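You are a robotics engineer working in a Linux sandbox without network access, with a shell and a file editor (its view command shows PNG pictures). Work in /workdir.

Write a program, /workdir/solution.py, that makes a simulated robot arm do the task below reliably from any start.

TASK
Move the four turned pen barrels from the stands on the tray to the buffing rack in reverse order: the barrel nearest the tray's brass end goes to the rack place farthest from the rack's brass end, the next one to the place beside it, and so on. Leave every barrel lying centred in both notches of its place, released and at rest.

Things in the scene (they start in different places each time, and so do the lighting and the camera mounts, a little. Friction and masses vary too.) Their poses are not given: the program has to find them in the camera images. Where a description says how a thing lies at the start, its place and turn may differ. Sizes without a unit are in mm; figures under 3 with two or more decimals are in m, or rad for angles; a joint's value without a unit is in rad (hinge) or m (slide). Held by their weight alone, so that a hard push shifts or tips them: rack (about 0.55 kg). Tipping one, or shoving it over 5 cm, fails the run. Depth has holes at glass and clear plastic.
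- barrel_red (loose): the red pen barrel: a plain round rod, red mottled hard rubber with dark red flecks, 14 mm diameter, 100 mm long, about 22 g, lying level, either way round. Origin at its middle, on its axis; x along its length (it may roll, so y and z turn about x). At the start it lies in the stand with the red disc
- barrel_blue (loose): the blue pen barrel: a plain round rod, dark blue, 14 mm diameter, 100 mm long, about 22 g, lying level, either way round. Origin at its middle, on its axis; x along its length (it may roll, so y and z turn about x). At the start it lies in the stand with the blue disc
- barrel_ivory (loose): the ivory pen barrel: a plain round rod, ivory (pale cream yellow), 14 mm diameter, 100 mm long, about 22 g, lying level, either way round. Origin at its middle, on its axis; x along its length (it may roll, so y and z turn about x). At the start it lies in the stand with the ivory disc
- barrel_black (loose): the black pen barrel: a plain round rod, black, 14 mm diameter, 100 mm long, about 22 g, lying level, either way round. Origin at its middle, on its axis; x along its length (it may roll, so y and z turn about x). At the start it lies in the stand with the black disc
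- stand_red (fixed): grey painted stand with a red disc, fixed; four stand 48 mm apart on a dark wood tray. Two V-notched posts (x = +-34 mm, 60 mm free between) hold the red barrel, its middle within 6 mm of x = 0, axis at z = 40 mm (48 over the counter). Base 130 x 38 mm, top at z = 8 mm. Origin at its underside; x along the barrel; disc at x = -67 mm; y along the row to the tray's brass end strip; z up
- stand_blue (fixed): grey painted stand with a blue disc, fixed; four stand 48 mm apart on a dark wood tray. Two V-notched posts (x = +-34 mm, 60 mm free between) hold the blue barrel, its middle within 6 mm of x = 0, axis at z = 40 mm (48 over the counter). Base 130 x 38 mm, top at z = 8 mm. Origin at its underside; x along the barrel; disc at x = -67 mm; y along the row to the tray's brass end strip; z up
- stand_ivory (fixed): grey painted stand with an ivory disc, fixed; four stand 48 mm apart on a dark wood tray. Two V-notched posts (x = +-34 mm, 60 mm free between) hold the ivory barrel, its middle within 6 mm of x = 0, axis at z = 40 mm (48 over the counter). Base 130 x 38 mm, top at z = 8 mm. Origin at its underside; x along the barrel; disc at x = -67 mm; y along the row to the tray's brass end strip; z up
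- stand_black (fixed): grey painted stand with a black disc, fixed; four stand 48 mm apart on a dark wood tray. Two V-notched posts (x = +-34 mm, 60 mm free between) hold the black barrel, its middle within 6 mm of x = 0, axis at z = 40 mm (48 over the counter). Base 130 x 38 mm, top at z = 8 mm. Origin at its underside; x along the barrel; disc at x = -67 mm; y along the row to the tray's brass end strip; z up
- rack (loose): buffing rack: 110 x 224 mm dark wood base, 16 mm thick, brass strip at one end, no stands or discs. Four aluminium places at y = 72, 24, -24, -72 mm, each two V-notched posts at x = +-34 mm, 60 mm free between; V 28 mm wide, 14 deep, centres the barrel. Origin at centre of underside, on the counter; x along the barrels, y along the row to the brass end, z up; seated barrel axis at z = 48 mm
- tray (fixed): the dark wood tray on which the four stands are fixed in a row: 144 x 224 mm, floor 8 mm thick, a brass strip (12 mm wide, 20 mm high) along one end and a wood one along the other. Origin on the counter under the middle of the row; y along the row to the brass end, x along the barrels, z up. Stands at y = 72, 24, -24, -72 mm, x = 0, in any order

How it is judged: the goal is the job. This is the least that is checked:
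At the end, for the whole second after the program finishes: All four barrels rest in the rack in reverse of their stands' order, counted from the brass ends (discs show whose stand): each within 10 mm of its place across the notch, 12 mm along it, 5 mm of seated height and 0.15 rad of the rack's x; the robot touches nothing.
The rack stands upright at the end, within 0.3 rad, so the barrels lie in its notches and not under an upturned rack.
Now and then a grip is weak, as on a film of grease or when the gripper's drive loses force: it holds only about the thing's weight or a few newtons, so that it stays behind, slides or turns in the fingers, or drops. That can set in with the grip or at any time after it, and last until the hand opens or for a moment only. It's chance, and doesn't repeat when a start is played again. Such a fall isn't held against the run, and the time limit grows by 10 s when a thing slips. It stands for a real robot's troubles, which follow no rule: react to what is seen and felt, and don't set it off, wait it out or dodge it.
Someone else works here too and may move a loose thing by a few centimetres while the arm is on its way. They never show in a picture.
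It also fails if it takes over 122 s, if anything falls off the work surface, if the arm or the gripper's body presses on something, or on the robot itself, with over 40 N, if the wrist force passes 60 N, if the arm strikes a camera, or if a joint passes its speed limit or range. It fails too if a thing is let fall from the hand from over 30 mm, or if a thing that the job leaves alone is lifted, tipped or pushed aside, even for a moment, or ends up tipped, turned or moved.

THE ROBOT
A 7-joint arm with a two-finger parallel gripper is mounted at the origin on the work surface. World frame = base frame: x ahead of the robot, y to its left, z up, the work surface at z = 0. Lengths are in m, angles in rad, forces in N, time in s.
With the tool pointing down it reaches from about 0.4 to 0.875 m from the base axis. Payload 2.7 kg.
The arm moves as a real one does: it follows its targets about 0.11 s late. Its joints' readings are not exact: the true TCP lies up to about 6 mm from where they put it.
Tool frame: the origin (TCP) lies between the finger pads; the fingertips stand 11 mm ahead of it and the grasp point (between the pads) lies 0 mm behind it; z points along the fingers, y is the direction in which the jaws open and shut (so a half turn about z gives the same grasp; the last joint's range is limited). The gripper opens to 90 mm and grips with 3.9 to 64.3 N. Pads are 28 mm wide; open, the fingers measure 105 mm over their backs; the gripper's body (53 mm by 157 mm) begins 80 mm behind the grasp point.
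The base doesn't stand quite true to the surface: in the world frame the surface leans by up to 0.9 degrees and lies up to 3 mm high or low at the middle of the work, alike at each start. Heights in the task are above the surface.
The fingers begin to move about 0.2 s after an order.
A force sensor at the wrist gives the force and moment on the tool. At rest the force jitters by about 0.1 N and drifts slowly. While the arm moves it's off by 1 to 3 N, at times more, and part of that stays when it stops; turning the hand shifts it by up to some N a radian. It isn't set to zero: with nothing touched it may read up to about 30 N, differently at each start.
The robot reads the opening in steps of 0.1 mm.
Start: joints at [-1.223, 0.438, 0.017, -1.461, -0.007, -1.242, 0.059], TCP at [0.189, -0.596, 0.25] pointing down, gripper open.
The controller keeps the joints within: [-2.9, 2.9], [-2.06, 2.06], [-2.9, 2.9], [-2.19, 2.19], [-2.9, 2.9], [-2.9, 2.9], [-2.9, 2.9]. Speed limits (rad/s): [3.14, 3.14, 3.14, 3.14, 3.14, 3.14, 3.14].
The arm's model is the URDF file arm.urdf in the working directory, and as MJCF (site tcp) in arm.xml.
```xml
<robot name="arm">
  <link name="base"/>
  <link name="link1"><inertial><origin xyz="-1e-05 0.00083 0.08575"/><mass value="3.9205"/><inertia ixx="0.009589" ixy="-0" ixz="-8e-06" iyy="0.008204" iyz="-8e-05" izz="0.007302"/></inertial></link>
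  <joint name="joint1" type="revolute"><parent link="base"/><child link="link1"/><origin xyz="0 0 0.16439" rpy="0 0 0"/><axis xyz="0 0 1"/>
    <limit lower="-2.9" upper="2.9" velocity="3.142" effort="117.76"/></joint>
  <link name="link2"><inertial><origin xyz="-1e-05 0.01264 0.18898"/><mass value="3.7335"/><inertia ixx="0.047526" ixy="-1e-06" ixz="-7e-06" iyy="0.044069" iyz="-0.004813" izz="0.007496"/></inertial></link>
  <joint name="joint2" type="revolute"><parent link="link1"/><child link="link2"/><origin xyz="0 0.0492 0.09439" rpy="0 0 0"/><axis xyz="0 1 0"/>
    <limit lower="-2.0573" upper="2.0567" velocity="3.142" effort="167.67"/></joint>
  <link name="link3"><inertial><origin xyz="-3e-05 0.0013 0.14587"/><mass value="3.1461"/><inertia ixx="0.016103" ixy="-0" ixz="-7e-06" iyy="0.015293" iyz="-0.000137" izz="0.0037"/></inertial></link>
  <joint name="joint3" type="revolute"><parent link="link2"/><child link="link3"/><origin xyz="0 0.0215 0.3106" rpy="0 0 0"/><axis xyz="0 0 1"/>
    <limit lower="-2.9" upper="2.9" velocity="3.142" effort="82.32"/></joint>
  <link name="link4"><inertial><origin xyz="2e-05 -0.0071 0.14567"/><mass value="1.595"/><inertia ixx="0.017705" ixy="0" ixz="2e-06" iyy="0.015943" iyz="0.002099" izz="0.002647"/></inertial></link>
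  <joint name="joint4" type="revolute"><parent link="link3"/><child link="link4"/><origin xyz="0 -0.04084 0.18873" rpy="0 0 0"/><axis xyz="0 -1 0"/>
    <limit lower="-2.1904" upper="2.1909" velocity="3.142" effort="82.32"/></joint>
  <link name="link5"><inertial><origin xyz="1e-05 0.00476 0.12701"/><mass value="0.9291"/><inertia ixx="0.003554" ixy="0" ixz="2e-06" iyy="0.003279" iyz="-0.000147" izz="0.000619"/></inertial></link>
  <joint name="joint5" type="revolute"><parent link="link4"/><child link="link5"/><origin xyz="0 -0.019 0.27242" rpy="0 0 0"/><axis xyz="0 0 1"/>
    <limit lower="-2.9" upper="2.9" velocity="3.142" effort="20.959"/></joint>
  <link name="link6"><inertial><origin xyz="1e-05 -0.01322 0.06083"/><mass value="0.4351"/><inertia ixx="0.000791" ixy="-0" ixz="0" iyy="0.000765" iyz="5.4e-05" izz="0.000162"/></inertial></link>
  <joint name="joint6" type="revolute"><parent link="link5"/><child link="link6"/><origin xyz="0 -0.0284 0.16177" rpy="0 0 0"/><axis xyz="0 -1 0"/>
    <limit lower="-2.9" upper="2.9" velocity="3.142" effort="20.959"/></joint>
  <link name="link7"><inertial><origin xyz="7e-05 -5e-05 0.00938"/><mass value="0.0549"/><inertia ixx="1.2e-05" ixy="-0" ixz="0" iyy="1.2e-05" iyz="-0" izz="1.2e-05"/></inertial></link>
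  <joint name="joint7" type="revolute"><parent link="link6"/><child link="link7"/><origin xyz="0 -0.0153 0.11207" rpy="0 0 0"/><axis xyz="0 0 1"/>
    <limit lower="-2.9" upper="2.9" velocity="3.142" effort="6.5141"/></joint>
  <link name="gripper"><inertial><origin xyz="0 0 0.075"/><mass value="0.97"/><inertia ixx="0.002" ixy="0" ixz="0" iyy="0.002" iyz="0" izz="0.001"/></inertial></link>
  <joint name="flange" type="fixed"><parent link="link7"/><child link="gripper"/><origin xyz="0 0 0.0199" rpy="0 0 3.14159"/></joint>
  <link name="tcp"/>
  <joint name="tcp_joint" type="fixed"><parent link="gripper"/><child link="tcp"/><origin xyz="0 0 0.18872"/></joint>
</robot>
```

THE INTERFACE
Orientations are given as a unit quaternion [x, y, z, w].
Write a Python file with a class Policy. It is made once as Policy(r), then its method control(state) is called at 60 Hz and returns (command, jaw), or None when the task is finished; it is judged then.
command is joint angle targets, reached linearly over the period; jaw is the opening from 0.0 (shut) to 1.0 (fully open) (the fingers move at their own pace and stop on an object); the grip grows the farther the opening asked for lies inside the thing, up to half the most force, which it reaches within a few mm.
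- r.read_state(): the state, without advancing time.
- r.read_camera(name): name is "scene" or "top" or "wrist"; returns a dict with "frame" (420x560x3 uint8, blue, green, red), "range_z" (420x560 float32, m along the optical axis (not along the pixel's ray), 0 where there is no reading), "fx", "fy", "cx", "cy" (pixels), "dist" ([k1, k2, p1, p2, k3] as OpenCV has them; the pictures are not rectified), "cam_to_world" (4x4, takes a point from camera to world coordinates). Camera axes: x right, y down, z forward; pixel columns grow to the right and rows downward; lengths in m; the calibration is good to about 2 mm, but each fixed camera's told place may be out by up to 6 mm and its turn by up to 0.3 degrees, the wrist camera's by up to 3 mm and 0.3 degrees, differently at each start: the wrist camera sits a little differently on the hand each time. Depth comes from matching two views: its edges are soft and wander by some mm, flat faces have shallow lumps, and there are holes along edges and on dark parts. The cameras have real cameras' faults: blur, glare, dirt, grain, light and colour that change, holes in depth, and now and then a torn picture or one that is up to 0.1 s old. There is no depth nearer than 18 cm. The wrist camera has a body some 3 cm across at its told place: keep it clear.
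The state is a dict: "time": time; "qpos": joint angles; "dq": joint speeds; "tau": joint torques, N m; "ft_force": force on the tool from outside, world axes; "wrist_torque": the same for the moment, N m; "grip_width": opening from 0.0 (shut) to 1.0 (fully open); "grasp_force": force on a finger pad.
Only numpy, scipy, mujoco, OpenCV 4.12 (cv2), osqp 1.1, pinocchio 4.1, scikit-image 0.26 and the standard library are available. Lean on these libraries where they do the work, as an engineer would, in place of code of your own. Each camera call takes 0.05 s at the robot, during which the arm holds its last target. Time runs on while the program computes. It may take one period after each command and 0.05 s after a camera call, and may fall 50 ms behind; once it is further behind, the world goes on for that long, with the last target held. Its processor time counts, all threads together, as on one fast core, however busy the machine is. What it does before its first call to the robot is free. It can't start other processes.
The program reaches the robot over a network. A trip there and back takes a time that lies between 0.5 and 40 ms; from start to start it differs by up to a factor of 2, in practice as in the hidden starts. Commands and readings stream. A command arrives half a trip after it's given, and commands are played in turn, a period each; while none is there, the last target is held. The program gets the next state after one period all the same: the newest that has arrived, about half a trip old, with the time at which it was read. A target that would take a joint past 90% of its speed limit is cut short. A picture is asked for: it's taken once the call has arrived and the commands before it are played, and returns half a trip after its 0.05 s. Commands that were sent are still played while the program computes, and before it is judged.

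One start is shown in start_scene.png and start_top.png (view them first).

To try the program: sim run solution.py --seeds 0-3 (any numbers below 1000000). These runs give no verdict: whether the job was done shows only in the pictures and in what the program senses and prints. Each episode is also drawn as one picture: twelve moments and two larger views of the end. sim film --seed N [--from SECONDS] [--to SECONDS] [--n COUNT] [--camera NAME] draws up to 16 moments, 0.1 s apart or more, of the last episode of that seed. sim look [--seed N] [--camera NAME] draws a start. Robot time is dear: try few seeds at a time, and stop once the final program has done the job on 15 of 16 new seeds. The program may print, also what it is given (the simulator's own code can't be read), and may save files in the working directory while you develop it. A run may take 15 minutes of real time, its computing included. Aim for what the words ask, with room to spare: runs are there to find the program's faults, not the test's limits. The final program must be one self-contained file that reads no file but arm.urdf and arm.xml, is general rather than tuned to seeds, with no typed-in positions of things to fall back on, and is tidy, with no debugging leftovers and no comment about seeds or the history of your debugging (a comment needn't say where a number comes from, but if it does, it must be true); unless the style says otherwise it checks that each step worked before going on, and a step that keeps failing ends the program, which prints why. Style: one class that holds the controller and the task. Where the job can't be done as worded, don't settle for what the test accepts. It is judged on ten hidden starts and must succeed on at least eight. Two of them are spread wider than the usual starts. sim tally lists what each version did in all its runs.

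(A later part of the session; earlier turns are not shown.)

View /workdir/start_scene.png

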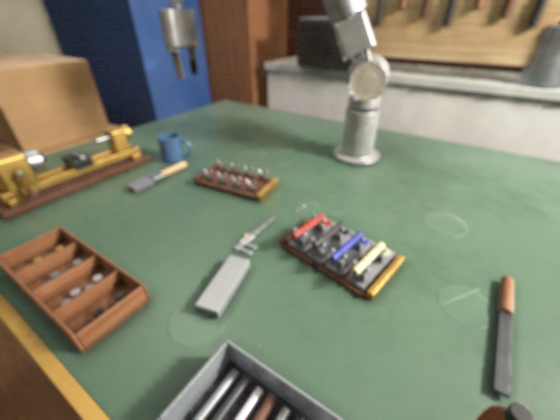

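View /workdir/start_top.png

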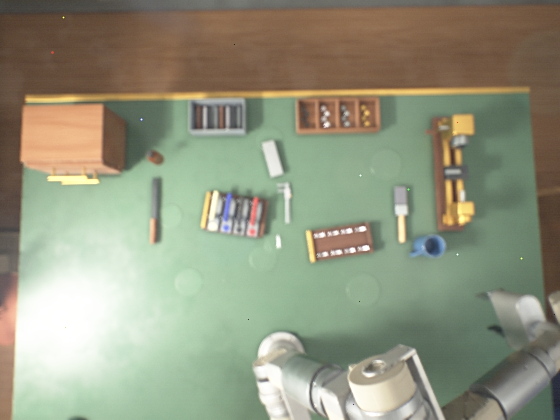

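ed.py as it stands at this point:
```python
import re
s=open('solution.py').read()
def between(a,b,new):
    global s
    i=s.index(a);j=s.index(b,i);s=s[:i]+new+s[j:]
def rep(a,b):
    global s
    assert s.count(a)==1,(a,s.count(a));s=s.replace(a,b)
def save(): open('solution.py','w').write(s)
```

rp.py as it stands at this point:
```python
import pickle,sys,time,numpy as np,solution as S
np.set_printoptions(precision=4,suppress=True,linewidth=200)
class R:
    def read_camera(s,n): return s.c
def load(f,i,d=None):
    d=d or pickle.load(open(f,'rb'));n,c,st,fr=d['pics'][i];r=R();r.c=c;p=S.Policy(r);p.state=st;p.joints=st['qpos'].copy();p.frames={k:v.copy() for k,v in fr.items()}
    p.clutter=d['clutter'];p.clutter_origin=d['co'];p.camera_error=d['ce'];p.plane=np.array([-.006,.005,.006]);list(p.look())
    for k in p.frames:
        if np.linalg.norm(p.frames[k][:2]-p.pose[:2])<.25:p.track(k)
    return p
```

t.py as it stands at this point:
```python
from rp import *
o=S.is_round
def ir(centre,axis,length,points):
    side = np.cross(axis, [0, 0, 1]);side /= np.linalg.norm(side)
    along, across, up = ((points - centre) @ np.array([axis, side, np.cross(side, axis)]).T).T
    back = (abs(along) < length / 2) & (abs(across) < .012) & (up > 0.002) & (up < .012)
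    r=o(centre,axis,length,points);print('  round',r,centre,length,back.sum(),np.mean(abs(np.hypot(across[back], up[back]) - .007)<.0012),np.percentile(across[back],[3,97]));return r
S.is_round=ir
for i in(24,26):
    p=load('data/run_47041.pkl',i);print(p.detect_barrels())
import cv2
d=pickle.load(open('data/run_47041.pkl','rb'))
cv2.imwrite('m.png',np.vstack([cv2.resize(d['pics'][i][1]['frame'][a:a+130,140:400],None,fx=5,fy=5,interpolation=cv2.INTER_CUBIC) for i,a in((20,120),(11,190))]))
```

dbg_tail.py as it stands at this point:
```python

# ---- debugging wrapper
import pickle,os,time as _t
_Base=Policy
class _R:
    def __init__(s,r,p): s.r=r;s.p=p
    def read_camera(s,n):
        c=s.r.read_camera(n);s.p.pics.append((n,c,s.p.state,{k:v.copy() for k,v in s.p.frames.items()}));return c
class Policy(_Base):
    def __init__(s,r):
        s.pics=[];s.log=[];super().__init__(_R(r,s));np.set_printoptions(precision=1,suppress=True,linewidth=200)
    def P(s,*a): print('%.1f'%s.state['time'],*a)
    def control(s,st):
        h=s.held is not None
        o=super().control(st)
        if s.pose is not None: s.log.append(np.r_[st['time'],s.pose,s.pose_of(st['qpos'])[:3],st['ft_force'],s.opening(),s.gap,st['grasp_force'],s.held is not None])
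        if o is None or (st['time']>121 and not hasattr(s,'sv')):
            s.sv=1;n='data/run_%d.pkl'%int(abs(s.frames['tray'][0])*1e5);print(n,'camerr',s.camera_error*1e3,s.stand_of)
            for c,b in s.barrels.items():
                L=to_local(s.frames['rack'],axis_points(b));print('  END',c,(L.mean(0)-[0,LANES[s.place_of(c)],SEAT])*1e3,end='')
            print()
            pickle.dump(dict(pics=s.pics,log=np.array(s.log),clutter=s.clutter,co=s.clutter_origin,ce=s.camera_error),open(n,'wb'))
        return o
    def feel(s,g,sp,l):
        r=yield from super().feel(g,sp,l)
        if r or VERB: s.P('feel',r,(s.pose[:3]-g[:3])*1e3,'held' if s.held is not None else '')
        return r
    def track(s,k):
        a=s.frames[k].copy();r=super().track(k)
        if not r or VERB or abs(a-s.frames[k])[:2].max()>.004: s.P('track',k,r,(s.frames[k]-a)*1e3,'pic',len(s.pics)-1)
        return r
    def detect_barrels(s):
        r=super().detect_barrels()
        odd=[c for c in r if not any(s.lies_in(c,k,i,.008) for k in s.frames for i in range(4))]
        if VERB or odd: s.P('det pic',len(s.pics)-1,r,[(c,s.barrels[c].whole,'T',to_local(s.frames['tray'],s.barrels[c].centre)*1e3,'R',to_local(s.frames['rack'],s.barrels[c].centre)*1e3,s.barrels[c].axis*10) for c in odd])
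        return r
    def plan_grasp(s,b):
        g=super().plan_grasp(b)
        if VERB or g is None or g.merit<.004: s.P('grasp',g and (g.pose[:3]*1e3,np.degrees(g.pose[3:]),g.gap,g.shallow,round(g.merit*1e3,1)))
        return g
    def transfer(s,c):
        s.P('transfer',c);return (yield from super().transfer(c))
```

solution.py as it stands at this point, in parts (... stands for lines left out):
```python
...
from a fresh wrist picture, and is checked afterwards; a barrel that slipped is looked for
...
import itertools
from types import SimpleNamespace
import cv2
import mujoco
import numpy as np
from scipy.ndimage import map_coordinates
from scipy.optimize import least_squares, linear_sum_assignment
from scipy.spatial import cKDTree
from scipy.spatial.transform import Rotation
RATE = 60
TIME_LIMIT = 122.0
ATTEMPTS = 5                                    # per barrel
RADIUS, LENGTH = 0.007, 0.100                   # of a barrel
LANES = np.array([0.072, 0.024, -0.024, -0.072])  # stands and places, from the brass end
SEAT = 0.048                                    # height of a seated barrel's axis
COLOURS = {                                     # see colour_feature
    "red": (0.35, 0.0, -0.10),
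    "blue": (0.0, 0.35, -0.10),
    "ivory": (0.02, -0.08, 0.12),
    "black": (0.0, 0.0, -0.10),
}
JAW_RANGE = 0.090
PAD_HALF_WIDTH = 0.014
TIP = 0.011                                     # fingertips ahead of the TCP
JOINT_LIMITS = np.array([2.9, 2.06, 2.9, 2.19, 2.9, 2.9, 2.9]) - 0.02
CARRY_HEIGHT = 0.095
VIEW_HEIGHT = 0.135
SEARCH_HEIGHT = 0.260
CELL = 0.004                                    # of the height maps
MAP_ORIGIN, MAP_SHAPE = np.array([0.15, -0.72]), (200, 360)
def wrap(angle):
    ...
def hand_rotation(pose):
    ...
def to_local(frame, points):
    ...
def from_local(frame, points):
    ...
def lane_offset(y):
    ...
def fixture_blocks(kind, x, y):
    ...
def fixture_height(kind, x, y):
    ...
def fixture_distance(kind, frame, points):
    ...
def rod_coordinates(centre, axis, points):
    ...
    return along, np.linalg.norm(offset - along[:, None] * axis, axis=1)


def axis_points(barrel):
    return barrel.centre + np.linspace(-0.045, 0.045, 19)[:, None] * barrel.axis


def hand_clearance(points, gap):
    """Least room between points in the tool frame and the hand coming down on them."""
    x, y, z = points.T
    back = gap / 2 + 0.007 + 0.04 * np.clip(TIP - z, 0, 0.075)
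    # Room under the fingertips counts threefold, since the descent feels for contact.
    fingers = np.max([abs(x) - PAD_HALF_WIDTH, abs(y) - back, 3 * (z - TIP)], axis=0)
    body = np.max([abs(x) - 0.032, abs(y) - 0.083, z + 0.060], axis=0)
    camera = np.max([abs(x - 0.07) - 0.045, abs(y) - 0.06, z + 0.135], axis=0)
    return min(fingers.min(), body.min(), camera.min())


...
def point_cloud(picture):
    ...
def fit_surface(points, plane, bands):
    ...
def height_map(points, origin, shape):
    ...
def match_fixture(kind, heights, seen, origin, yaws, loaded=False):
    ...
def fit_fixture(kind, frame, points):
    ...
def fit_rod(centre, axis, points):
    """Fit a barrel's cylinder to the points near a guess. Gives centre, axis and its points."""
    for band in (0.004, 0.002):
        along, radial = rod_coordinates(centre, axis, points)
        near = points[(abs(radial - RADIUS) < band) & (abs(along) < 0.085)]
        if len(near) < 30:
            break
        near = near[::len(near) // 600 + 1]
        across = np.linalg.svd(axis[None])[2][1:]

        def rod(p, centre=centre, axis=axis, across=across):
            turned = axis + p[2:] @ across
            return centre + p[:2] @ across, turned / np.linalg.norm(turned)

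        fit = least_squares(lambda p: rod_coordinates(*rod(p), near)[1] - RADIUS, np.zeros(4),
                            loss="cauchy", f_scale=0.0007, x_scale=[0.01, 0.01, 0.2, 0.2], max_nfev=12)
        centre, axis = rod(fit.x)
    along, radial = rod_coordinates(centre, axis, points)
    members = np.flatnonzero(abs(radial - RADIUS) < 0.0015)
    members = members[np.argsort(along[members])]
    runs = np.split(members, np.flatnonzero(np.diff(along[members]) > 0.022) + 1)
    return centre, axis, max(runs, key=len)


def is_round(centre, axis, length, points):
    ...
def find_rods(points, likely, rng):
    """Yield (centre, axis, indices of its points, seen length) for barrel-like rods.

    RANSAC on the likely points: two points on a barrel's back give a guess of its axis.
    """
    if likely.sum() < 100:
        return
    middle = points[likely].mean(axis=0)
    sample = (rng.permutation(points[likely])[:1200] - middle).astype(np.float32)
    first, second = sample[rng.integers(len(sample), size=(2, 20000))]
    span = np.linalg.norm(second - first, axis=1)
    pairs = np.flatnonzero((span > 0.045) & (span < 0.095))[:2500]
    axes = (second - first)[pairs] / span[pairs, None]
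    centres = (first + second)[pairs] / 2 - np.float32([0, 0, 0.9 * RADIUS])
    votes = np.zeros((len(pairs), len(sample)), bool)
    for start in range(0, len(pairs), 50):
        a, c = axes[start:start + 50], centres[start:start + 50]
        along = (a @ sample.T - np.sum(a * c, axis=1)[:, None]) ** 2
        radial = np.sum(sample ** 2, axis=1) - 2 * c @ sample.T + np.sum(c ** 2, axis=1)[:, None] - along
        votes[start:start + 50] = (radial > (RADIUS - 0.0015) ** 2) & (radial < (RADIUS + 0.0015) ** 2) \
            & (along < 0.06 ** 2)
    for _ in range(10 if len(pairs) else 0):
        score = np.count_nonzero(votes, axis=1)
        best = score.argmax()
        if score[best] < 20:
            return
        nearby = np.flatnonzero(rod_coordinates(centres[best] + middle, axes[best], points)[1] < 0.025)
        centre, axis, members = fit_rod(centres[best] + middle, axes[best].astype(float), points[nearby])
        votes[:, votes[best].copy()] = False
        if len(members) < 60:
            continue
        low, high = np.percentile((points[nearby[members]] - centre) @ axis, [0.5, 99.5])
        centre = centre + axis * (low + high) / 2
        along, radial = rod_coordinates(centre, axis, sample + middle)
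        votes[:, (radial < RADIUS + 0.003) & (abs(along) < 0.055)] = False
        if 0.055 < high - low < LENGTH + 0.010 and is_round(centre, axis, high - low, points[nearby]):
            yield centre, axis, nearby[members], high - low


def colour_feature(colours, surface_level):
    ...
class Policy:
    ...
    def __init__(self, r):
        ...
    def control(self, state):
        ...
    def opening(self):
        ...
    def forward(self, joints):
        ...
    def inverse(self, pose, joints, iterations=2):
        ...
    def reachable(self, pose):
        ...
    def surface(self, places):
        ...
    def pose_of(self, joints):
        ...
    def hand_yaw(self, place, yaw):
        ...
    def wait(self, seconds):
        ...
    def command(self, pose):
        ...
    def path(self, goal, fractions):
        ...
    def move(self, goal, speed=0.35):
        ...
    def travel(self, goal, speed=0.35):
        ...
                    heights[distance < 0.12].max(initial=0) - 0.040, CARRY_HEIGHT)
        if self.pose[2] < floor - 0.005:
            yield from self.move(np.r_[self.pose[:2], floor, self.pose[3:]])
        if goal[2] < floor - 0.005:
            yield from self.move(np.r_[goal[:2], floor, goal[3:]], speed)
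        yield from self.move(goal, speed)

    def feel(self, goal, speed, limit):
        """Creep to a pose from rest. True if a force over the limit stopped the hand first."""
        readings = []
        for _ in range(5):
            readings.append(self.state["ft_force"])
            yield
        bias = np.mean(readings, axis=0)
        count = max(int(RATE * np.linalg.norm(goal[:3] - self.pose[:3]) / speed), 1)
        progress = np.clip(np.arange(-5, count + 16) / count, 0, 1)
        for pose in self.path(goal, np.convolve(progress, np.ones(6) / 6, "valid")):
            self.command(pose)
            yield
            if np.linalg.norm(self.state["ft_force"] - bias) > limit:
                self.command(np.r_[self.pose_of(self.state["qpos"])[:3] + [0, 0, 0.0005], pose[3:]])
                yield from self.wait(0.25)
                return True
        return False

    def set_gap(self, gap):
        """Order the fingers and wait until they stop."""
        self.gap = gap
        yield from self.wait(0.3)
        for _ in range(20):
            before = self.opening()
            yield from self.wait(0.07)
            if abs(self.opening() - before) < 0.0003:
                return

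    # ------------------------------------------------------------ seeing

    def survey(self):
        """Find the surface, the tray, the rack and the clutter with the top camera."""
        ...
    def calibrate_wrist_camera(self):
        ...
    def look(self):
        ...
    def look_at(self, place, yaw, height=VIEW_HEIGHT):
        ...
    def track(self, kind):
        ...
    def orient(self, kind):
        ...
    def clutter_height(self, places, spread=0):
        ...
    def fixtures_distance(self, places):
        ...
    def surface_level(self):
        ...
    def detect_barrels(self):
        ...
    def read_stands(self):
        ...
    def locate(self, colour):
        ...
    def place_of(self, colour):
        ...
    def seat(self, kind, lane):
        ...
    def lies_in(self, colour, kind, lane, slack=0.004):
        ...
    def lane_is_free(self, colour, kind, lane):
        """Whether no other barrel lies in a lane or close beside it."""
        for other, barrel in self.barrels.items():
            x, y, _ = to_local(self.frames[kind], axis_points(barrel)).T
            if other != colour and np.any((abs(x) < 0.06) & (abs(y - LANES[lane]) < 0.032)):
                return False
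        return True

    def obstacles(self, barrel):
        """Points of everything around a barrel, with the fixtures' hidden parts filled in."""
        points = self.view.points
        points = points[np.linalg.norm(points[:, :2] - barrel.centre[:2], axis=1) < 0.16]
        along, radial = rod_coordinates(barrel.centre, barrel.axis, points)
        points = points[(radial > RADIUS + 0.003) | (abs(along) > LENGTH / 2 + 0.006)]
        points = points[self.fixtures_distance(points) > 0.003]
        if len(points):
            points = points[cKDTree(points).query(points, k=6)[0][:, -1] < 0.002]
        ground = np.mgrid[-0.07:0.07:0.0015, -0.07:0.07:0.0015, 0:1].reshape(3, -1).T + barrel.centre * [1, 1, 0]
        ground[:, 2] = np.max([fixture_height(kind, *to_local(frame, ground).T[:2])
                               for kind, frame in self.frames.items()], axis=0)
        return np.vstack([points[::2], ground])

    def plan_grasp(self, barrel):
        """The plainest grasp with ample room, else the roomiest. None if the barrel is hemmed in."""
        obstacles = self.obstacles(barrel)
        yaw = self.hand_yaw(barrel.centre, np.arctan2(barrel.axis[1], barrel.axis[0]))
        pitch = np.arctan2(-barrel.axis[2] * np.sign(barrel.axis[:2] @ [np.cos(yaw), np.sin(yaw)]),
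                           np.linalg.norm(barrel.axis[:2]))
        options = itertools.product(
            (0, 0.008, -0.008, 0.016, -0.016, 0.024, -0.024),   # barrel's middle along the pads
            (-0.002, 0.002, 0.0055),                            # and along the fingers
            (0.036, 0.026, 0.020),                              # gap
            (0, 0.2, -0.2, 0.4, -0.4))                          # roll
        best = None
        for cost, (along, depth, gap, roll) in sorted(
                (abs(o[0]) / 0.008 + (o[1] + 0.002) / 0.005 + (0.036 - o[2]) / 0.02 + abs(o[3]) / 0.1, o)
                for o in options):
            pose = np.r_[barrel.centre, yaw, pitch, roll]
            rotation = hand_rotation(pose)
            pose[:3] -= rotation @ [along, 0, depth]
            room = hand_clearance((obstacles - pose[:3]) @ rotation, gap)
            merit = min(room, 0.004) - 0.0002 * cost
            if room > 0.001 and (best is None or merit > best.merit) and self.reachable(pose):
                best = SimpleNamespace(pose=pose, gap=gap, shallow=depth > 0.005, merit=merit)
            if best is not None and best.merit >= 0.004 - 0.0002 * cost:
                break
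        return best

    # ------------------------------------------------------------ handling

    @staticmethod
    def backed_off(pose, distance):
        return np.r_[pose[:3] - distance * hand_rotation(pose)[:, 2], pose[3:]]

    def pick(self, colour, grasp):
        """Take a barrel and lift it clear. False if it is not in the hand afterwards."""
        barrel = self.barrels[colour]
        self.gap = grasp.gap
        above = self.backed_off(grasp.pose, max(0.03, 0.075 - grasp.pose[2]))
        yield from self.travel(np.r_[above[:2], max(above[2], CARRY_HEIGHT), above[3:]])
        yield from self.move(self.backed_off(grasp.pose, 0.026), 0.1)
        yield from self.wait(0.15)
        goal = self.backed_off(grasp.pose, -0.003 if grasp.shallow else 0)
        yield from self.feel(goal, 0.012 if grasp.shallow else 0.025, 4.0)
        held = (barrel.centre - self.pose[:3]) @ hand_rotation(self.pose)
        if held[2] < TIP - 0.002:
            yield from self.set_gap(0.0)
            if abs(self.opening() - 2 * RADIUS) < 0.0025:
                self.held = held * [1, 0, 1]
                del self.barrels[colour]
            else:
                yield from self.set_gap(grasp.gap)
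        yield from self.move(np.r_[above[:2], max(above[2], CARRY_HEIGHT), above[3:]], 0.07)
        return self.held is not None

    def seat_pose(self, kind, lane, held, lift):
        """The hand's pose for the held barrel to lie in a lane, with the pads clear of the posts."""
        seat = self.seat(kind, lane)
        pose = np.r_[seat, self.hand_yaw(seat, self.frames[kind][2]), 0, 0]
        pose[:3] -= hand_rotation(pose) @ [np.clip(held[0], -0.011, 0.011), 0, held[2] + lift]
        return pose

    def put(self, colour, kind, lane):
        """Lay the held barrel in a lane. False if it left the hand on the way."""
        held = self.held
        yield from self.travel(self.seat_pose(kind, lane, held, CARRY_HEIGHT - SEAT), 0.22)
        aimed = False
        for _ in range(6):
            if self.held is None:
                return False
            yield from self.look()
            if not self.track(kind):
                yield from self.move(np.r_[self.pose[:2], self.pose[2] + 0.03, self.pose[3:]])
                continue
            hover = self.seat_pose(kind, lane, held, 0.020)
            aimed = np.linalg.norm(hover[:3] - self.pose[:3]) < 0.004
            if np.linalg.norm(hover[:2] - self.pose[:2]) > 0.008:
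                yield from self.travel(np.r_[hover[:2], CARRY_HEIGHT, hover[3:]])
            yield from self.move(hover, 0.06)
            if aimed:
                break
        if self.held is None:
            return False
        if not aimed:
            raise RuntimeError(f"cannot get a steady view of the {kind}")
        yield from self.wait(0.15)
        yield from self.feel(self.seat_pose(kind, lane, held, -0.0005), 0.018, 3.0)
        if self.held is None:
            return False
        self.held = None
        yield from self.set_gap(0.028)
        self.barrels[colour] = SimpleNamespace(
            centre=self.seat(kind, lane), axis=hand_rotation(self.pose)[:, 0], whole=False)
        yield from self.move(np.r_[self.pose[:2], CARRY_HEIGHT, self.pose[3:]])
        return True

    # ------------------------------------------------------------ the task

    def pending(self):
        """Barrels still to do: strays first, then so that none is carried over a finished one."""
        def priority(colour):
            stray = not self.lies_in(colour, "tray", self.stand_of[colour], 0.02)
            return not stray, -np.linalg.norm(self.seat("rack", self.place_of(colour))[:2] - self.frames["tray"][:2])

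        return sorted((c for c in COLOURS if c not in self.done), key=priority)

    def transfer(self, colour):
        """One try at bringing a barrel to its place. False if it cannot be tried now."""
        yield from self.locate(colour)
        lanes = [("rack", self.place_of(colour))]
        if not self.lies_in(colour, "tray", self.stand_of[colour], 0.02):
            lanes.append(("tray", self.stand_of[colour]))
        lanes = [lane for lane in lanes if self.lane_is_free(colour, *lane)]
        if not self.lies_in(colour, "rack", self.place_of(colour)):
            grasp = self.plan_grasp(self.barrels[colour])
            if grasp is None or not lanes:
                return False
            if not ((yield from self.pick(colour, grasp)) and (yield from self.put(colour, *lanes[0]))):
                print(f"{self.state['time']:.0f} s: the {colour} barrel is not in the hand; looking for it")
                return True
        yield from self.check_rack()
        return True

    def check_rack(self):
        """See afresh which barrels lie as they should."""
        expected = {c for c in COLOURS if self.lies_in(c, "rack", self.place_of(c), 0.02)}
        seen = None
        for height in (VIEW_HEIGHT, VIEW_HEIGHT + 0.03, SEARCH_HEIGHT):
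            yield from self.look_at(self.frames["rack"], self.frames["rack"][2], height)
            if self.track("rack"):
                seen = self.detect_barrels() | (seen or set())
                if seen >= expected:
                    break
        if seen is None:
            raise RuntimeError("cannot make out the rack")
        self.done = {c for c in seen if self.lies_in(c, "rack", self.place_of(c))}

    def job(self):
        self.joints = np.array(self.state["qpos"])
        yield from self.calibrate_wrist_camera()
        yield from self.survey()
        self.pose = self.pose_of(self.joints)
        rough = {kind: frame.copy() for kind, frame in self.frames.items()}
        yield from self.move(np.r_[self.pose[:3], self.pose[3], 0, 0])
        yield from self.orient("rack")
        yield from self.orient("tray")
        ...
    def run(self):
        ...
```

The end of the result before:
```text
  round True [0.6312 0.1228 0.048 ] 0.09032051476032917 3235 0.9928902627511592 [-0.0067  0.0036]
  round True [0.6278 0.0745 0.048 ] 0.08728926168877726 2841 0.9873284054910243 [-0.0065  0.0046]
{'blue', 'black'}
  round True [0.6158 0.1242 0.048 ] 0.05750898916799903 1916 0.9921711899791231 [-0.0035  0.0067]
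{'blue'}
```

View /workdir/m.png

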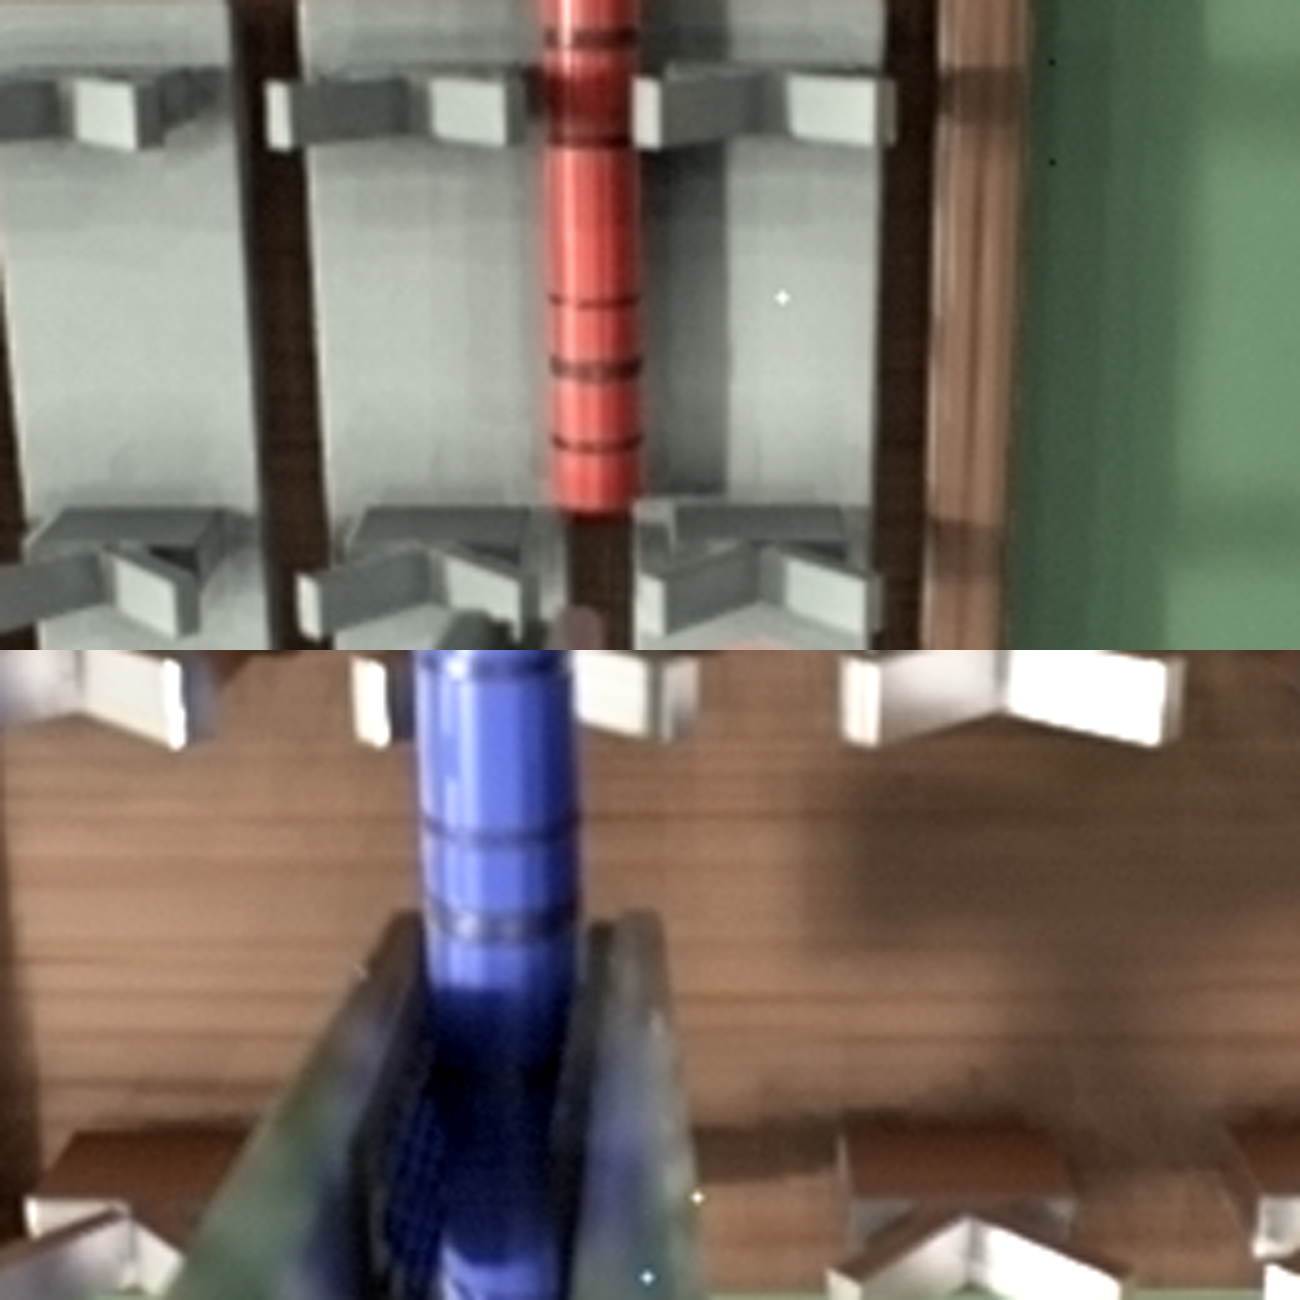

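```bash
cd /workdir; cat > e3.py <<'E'
from ed import *
rep('''    runs = np.split(members, np.flatnonzero(np.diff(along[members]) > 0.022) + 1)
    return centre, axis, max(runs, key=len)
''','''    if len(members):                            # leave out other things in line with it
        ends = np.searchsorted(along[members], along[members] + LENGTH + 0.005)
        start = np.argmax(ends - np.arange(len(members)))
        members = members[start:ends[start]]
    return centre, axis, members
''')
rep("if 0.055 < high - low < LENGTH + 0.010 and","if high - low > 0.055 and")
rep('''def hand_clearance(points, gap):
    """Least room between points in the tool frame and the hand coming down on them."""
    x, y, z = points.T
''','''def hand_clearance(points, gap, sweep=0.0):
    """Least room between points in the tool frame and the hand coming down on them.

    The hand may then go on by the sweep, along its x.
    """
    x, y, z = points.T
    x = x - np.clip(x, min(sweep, 0), max(sweep, 0))
''')
between('    def feel','    def set_gap','''    def feel(self, goal, speed, limit):
        """Creep to a pose. If a force over the limit stops the hand, back away and give that force."""
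        yield from self.wait(0.15)
        readings = []
        for _ in range(5):
            readings.append(self.state["ft_force"])
            yield
        bias = np.mean(readings, axis=0)
        way = goal[:3] - self.pose[:3]
        count = max(int(RATE * (np.linalg.norm(way) + 0.05 * abs(wrap(goal[3] - self.pose[3]))) / speed), 1)
        progress = np.clip(np.arange(-5, count + 16) / count, 0, 1)
        for pose in self.path(goal, np.convolve(progress, np.ones(6) / 6, "valid")):
            self.command(pose)
            yield
            force = self.state["ft_force"] - bias
            if np.linalg.norm(force) > limit:
                pose[:3] = self.pose_of(self.state["qpos"])[:3]
                for step in (0.001, 0.0005, 0.0005, 0.0005):
                    pose[:3] -= step * way / (np.linalg.norm(way) + 1e-9)
                    self.command(pose)
                    yield from self.wait(0.25)
                    if np.linalg.norm(self.state["ft_force"] - bias) < limit:
                        break
                return force
        return None

''')
between('    def obstacles','    def seat_pose','''    def obstacles(self, barrel):
        """Points of everything around a barrel, with the fixtures' hidden parts filled in."""
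        points = self.view.points
        points = points[np.linalg.norm(points[:, :2] - barrel.centre[:2], axis=1) < 0.16]
        along, radial = rod_coordinates(barrel.centre, barrel.axis, points)
        points = points[(radial > RADIUS + 0.003) | (abs(along) > LENGTH / 2 + 0.006)]
        points = points[self.fixtures_distance(points) > 0.003]
        if len(points):
            points = points[cKDTree(points).query(points, k=6)[0][:, -1] < 0.002]
        ground = from_local([*barrel.centre[:2], np.arctan2(barrel.axis[1], barrel.axis[0])],
                            np.mgrid[-0.12:0.12:0.002, -0.05:0.05:0.0012, 0:1].reshape(3, -1).T)
        ground[:, 2] = np.max([fixture_height(kind, *to_local(frame, ground).T[:2])
                               for kind, frame in self.frames.items()], axis=0)
        points = np.vstack([points[::3], ground])
        return points[points[:, 2] > axis_points(barrel)[:, 2].min() - 0.022]

    def pose_along(self, barrel, held, roll=0.0):
        """The hand's pose that has a barrel along the pads, with its middle at held in the tool frame."""
        yaw = self.hand_yaw(barrel.centre, np.arctan2(barrel.axis[1], barrel.axis[0]))
        axis = barrel.axis * np.sign(barrel.axis[:2] @ [np.cos(yaw), np.sin(yaw)])
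        pose = np.r_[barrel.centre, yaw, -np.arcsin(axis[2]), roll]
        pose[:3] -= hand_rotation(pose) @ held
        return pose

    def plan_grasp(self, barrel):
        """The plainest grasp with ample room, else the roomiest. None if the barrel is hemmed in."""
        obstacles = self.obstacles(barrel)
        options = itertools.product(
            np.linspace(-0.028, 0.028, 15),     # barrel's middle along the pads
            (-0.002, 0.002, 0.0055, 0.0075),    # and along the fingers
            (0.036, 0.026, 0.020),              # gap
            (0, 0.25, -0.25, 0.5, -0.5))        # roll
        ranked = sorted((abs(o[0]) / 0.008 + (o[1] + 0.002) / 0.005 + (0.036 - o[2]) / 0.02 + abs(o[3]) / 0.1, o)
                        for o in options)
        around, best = {}, None
        for cost, (along, depth, gap, roll) in ranked:
            if best is not None and best.merit >= 0.004 - 0.0002 * cost:
                break
            if roll not in around:
                local = (obstacles - barrel.centre) @ hand_rotation(self.pose_along(barrel, np.zeros(3), roll))
                around[roll] = local[(abs(local[:, 0]) < 0.05) & (abs(local[:, 1]) < 0.035) | (local[:, 2] < -0.04)]
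            room = hand_clearance(around[roll] + [along, 0, depth], gap)
            merit = min(room, 0.004) - 0.0002 * cost
            if room > 0.001 and (best is None or merit > best.merit):
                pose = self.pose_along(barrel, [along, 0, depth], roll)
                if self.reachable(pose):
                    best = SimpleNamespace(pose=pose, gap=gap, shallow=depth > 0.005, merit=merit)
        return best

    def plan_push(self, barrel):
        """Start and end of a push on a barrel's end that slides it to where it can be grasped, or None."""
        rotation = hand_rotation(self.pose_along(barrel, np.zeros(3)))
        local = (self.obstacles(barrel) - barrel.centre) @ rotation
        in_line = local[(abs(local[:, 1]) < RADIUS - 0.002) & (abs(local[:, 2]) < RADIUS - 0.002), 0]
        slack, depth = 0.006, 0.0075
        for distance, sign, aside in itertools.product(
                np.arange(0.03, 0.095, 0.01), (1, -1), (0, 0.003, -0.003, 0.005, -0.005)):
            behind = [sign * (LENGTH / 2 + slack + PAD_HALF_WIDTH), aside, depth]
            sweep = sign * (distance + slack)
            if (not np.any((sign * in_line > 0) & (sign * in_line < LENGTH / 2 + distance + 0.005))
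                    and hand_clearance(local + [-sign * (distance + 0.005), 0, depth], 0.026) > 0.003
                    and hand_clearance(local + behind, 0.0, sweep) > 0.0015):
                start = self.pose_along(barrel, behind)
                end = np.r_[start[:3] + sweep * rotation[:, 0], start[3:]]
                if self.reachable(start) and self.reachable(end):
                    return start, end
        return None

    def gap_above(self, barrel):
        """For a barrel down among the posts: the fixture, and the y of the gap it can leave by."""
        for kind, frame in self.frames.items():
            x, y, z = to_local(frame, axis_points(barrel)).T
            under = (abs(abs(x) - 0.034) < 0.008) & (abs(y) < 0.1) & (z < 0.038)
            if under.any():
                return kind, 0.048 * np.round(y[under].mean() / 0.048)
        return None

    # ------------------------------------------------------------ handling

    @staticmethod
    def backed_off(pose, distance):
        return np.r_[pose[:3] - distance * hand_rotation(pose)[:, 2], pose[3:]]

    def approach(self, pose):
        """Bring the fingertips to just short of a barrel's back."""
        above = self.backed_off(pose, max(0.03, 0.075 - pose[2]))
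        yield from self.travel(np.r_[above[:2], max(above[2], CARRY_HEIGHT), above[3:]])
        if np.linalg.norm(above[:2] - pose[:2]) > 0.003:
            yield from self.move(above, 0.1)
        yield from self.move(self.backed_off(pose, max(0.026, 0.060 - pose[2])), 0.1)

    def withdraw(self):
        """Back out the way the fingers point, then rise to the carrying height."""
        if np.linalg.norm(self.pose[4:]) > 0.1:
            yield from self.move(self.backed_off(self.pose, max(0.03, 0.075 - self.pose[2])), 0.07)
        yield from self.move(np.r_[self.pose[:2], max(self.pose[2], CARRY_HEIGHT), self.pose[3:]], 0.07)

    def push(self, colour, start, end):
        """Slide a barrel along its length with the shut fingertips."""
        self.gap = 0.0
        yield from self.approach(start)
        if (yield from self.feel(start, 0.025, 4.0)) is None or self.pose[2] < start[2] + 0.004:
            end[2] += self.pose[2] - start[2]
            yield from self.feel(end, 0.035, 4.0)
            self.barrels[colour].centre += (self.pose - start)[:3]
            yield from self.move(np.r_[self.pose[:3] + 0.08 * (start - end)[:3], self.pose[3:]])
        yield from self.withdraw()

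    def thread_out(self, kind, gap_y):
        """Lift the held barrel through the gap between two posts, giving way to their sides."""
        frame, held = self.frames[kind], self.held
        x = to_local(frame, self.pose[:3] + hand_rotation(self.pose) @ held)[0]
        pose = np.r_[from_local(frame, [x, gap_y, 0.034]), self.hand_yaw(self.pose, frame[2]), 0, self.pose[5]]
        pose[:3] -= hand_rotation(pose) @ held
        sideways = from_local([0, 0, frame[2]], [0, 1, 0])
        if (yield from self.feel(pose, 0.02, 6.0)) is not None:
            return False
        pose[2] += 0.024
        for _ in range(6):
            force = yield from self.feel(pose, 0.012, 4.0)
            if force is None:
                return True
            pose[:3] += 0.0005 * np.sign(force @ sideways) * sideways
            yield from self.move(np.r_[pose[:2], self.pose[2:]])
        return False

    def pick(self, colour, grasp):
        """Take a barrel and lift it clear. False if it is not in the hand afterwards."""
        barrel = self.barrels[colour]
        self.gap = grasp.gap
        yield from self.approach(grasp.pose)
        if not grasp.shallow:
            yield from self.feel(grasp.pose, 0.025, 4.0)
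        elif (yield from self.feel(self.backed_off(grasp.pose, 0.004), 0.03, 4.0)) is None:
            yield from self.feel(self.backed_off(grasp.pose, -0.003), 0.008, 3.0)   # down to the floor
        gripped_at = self.pose
        held = (barrel.centre - self.pose[:3]) @ hand_rotation(self.pose)
        if held[2] < TIP:
            yield from self.set_gap(0.0)
            if abs(self.opening() - 2 * RADIUS) < 0.0025:
                self.held = held * [1, 0, 1]
                way_out = self.gap_above(barrel)
                if way_out is None or (yield from self.thread_out(*way_out)):
                    del self.barrels[colour]
                    yield from self.withdraw()
                    return self.held is not None
                yield from self.feel(gripped_at, 0.02, 6.0)
                self.held = None
            yield from self.set_gap(grasp.gap)
        yield from self.withdraw()
        return False

''')
rep('''        yield from self.wait(0.15)
        yield from self.feel(self.seat_pose''','''        yield from self.feel(self.seat_pose''')
rep("np.clip(held[0], -0.011, 0.011)","np.clip(held[0], -0.012, 0.012)")
rep('''            if grasp is None or not lanes:
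                return False
''','''            push = self.plan_push(self.barrels[colour]) if grasp is None else None
            if push is not None:
                yield from self.push(colour, *push)
                return True
            if grasp is None or not lanes:
                return False
''')
rep("    return min(fingers.min(), body.min(), camera.min())","    return np.min([fingers, body, camera], initial=np.inf)")
rep("        self.gap = 0.0\n        yield from self.approach(start)","        self.gap = 0.0\n        yield from self.approach(start)")
save()
E
python3 e3.py; sed -i "s/if r or VERB: s.P('feel',r,/if r is not None or VERB: s.P('feel',r,/" dbg_tail.py; cat >> dbg_tail.py <<'E'
    def plan_push(s,b):
        g=super().plan_push(b);s.P('push',g and (g[0][:3]*1e3,(g[1]-g[0])[:3]*1e3));return g
    def thread_out(s,*a):
        r=yield from super().thread_out(*a);s.P('thread',a,r);return r
E
cat > t.py <<'E'
from rp import *
for f,I,c in(('47041',(24,26),'ivory'),('47041',(8,14,20),'red'),('58304',(9,22,31),'blue'),('58304',(22,),'ivory'),('47833',(8,),'red'),('47833',(18,),'black')):
  d=pickle.load(open(f'data/run_{f}.pkl','rb'))
  for i in I:
    p=load(0,i,d);print(f,i,p.detect_barrels());b=p.barrels[c];t=time.process_time();g=p.plan_grasp(b);t1=time.process_time()
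    print('   ',b.whole,g,g and (b.centre-g.pose[:3])@S.hand_rotation(g.pose),p.gap_above(b),round(t1-t,2),g or p.plan_push(b),round(time.process_time()-t1,2))
E
OPENBLAS_NUM_THREADS=1 python3 t.py
```

```text
47041 24 {'blue', 'black', 'ivory'}
    True namespace(pose=array([ 0.5506, -0.0146,  0.0142, -0.1122, -0.0006,  0.    ]), gap=0.036, shallow=True, merit=np.float64(0.00322)) [0.016  0.     0.0075] None 0.14 namespace(pose=array([ 0.5506, -0.0146,  0.0142, -0.1122, -0.0006,  0.    ]), gap=0.036, shallow=True, merit=np.float64(0.00322)) 0.0
47041 26 {'blue', 'ivory'}
    True namespace(pose=array([ 0.5509, -0.0142,  0.0142, -0.1144, -0.0009,  0.    ]), gap=0.036, shallow=True, merit=np.float64(0.00322)) [0.016  0.     0.0075] None 0.14 namespace(pose=array([ 0.5509, -0.0142,  0.0142, -0.1144, -0.0009,  0.    ]), gap=0.036, shallow=True, merit=np.float64(0.00322)) 0.0
47041 8 {'blue', 'black', 'red', 'ivory'}
    True None None ('tray', np.float64(-0.048)) 0.27 None 0.1
47041 14 {'black', 'red', 'ivory'}
    True namespace(pose=array([ 0.4829, -0.2626,  0.028 ,  0.014 , -0.0004,  0.    ]), gap=0.036, shallow=True, merit=np.float64(0.002382091648419118)) [ 0.012  -0.      0.0075] ('tray', np.float64(-0.048)) 0.17 namespace(pose=array([ 0.4829, -0.2626,  0.028 ,  0.014 , -0.0004,  0.    ]), gap=0.036, shallow=True, merit=np.float64(0.002382091648419118)) 0.0
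47041 20 {'red'}
    True namespace(pose=array([ 0.4821, -0.263 ,  0.028 ,  0.0196,  0.0016,  0.    ]), gap=0.036, shallow=True, merit=np.float64(0.0021154197842628633)) [0.012  0.     0.0075] ('tray', np.float64(-0.048)) 0.18 namespace(pose=array([ 0.4821, -0.263 ,  0.028 ,  0.0196,  0.0016,  0.    ]), gap=0.036, shallow=True, merit=np.float64(0.0021154197842628633)) 0.0
58304 9 {'blue', 'black', 'red'}
    True None None None 0.19 (array([ 0.5697,  0.0173,  0.0144, -0.2159,  0.0001,  0.    ]), array([ 0.6439,  0.001 ,  0.0144, -0.2159,  0.0001,  0.    ])) 0.08
58304 22 {'blue', 'black', 'red', 'ivory'}
    True None None None 0.23 (array([ 0.5698,  0.0177,  0.0144, -0.216 , -0.0011,  0.    ]), array([ 0.644 ,  0.0014,  0.0144, -0.216 , -0.0011,  0.    ])) 0.09
58304 31 {'blue', 'black', 'red', 'ivory'}
    True None None None 0.26 (array([ 0.5697,  0.0188,  0.0143, -0.2065,  0.0002,  0.    ]), array([ 0.6441,  0.0032,  0.0143, -0.2065,  0.0002,  0.    ])) 0.08
58304 22 {'blue', 'black', 'red', 'ivory'}
    True namespace(pose=array([ 0.6283,  0.0373,  0.0142, -0.1236,  0.0037,  0.    ]), gap=0.026, shallow=True, merit=np.float64(0.00302)) [-0.02   -0.      0.0075] None 0.12 namespace(pose=array([ 0.6283,  0.0373,  0.0142, -0.1236,  0.0037,  0.    ]), gap=0.026, shallow=True, merit=np.float64(0.00302)) 0.0
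47833 8 {'red', 'ivory'}
    True namespace(pose=array([ 0.6116, -0.0246,  0.0141, -0.8179, -0.0019,  0.    ]), gap=0.02, shallow=True, merit=np.float64(0.00336)) [ 0.004  -0.      0.0075] None 0.1 namespace(pose=array([ 0.6116, -0.0246,  0.0141, -0.8179, -0.0019,  0.    ]), gap=0.02, shallow=True, merit=np.float64(0.00336)) 0.0
47833 18 {'blue', 'black'}
    True namespace(pose=array([ 0.6213,  0.0964,  0.0142, -0.2156,  0.0009,  0.    ]), gap=0.036, shallow=True, merit=np.float64(0.00292)) [-0.028  -0.      0.0075] None 0.12 namespace(pose=array([ 0.6213,  0.0964,  0.0142, -0.2156,  0.0009,  0.    ]), gap=0.036, shallow=True, merit=np.float64(0.00292)) 0.0
```

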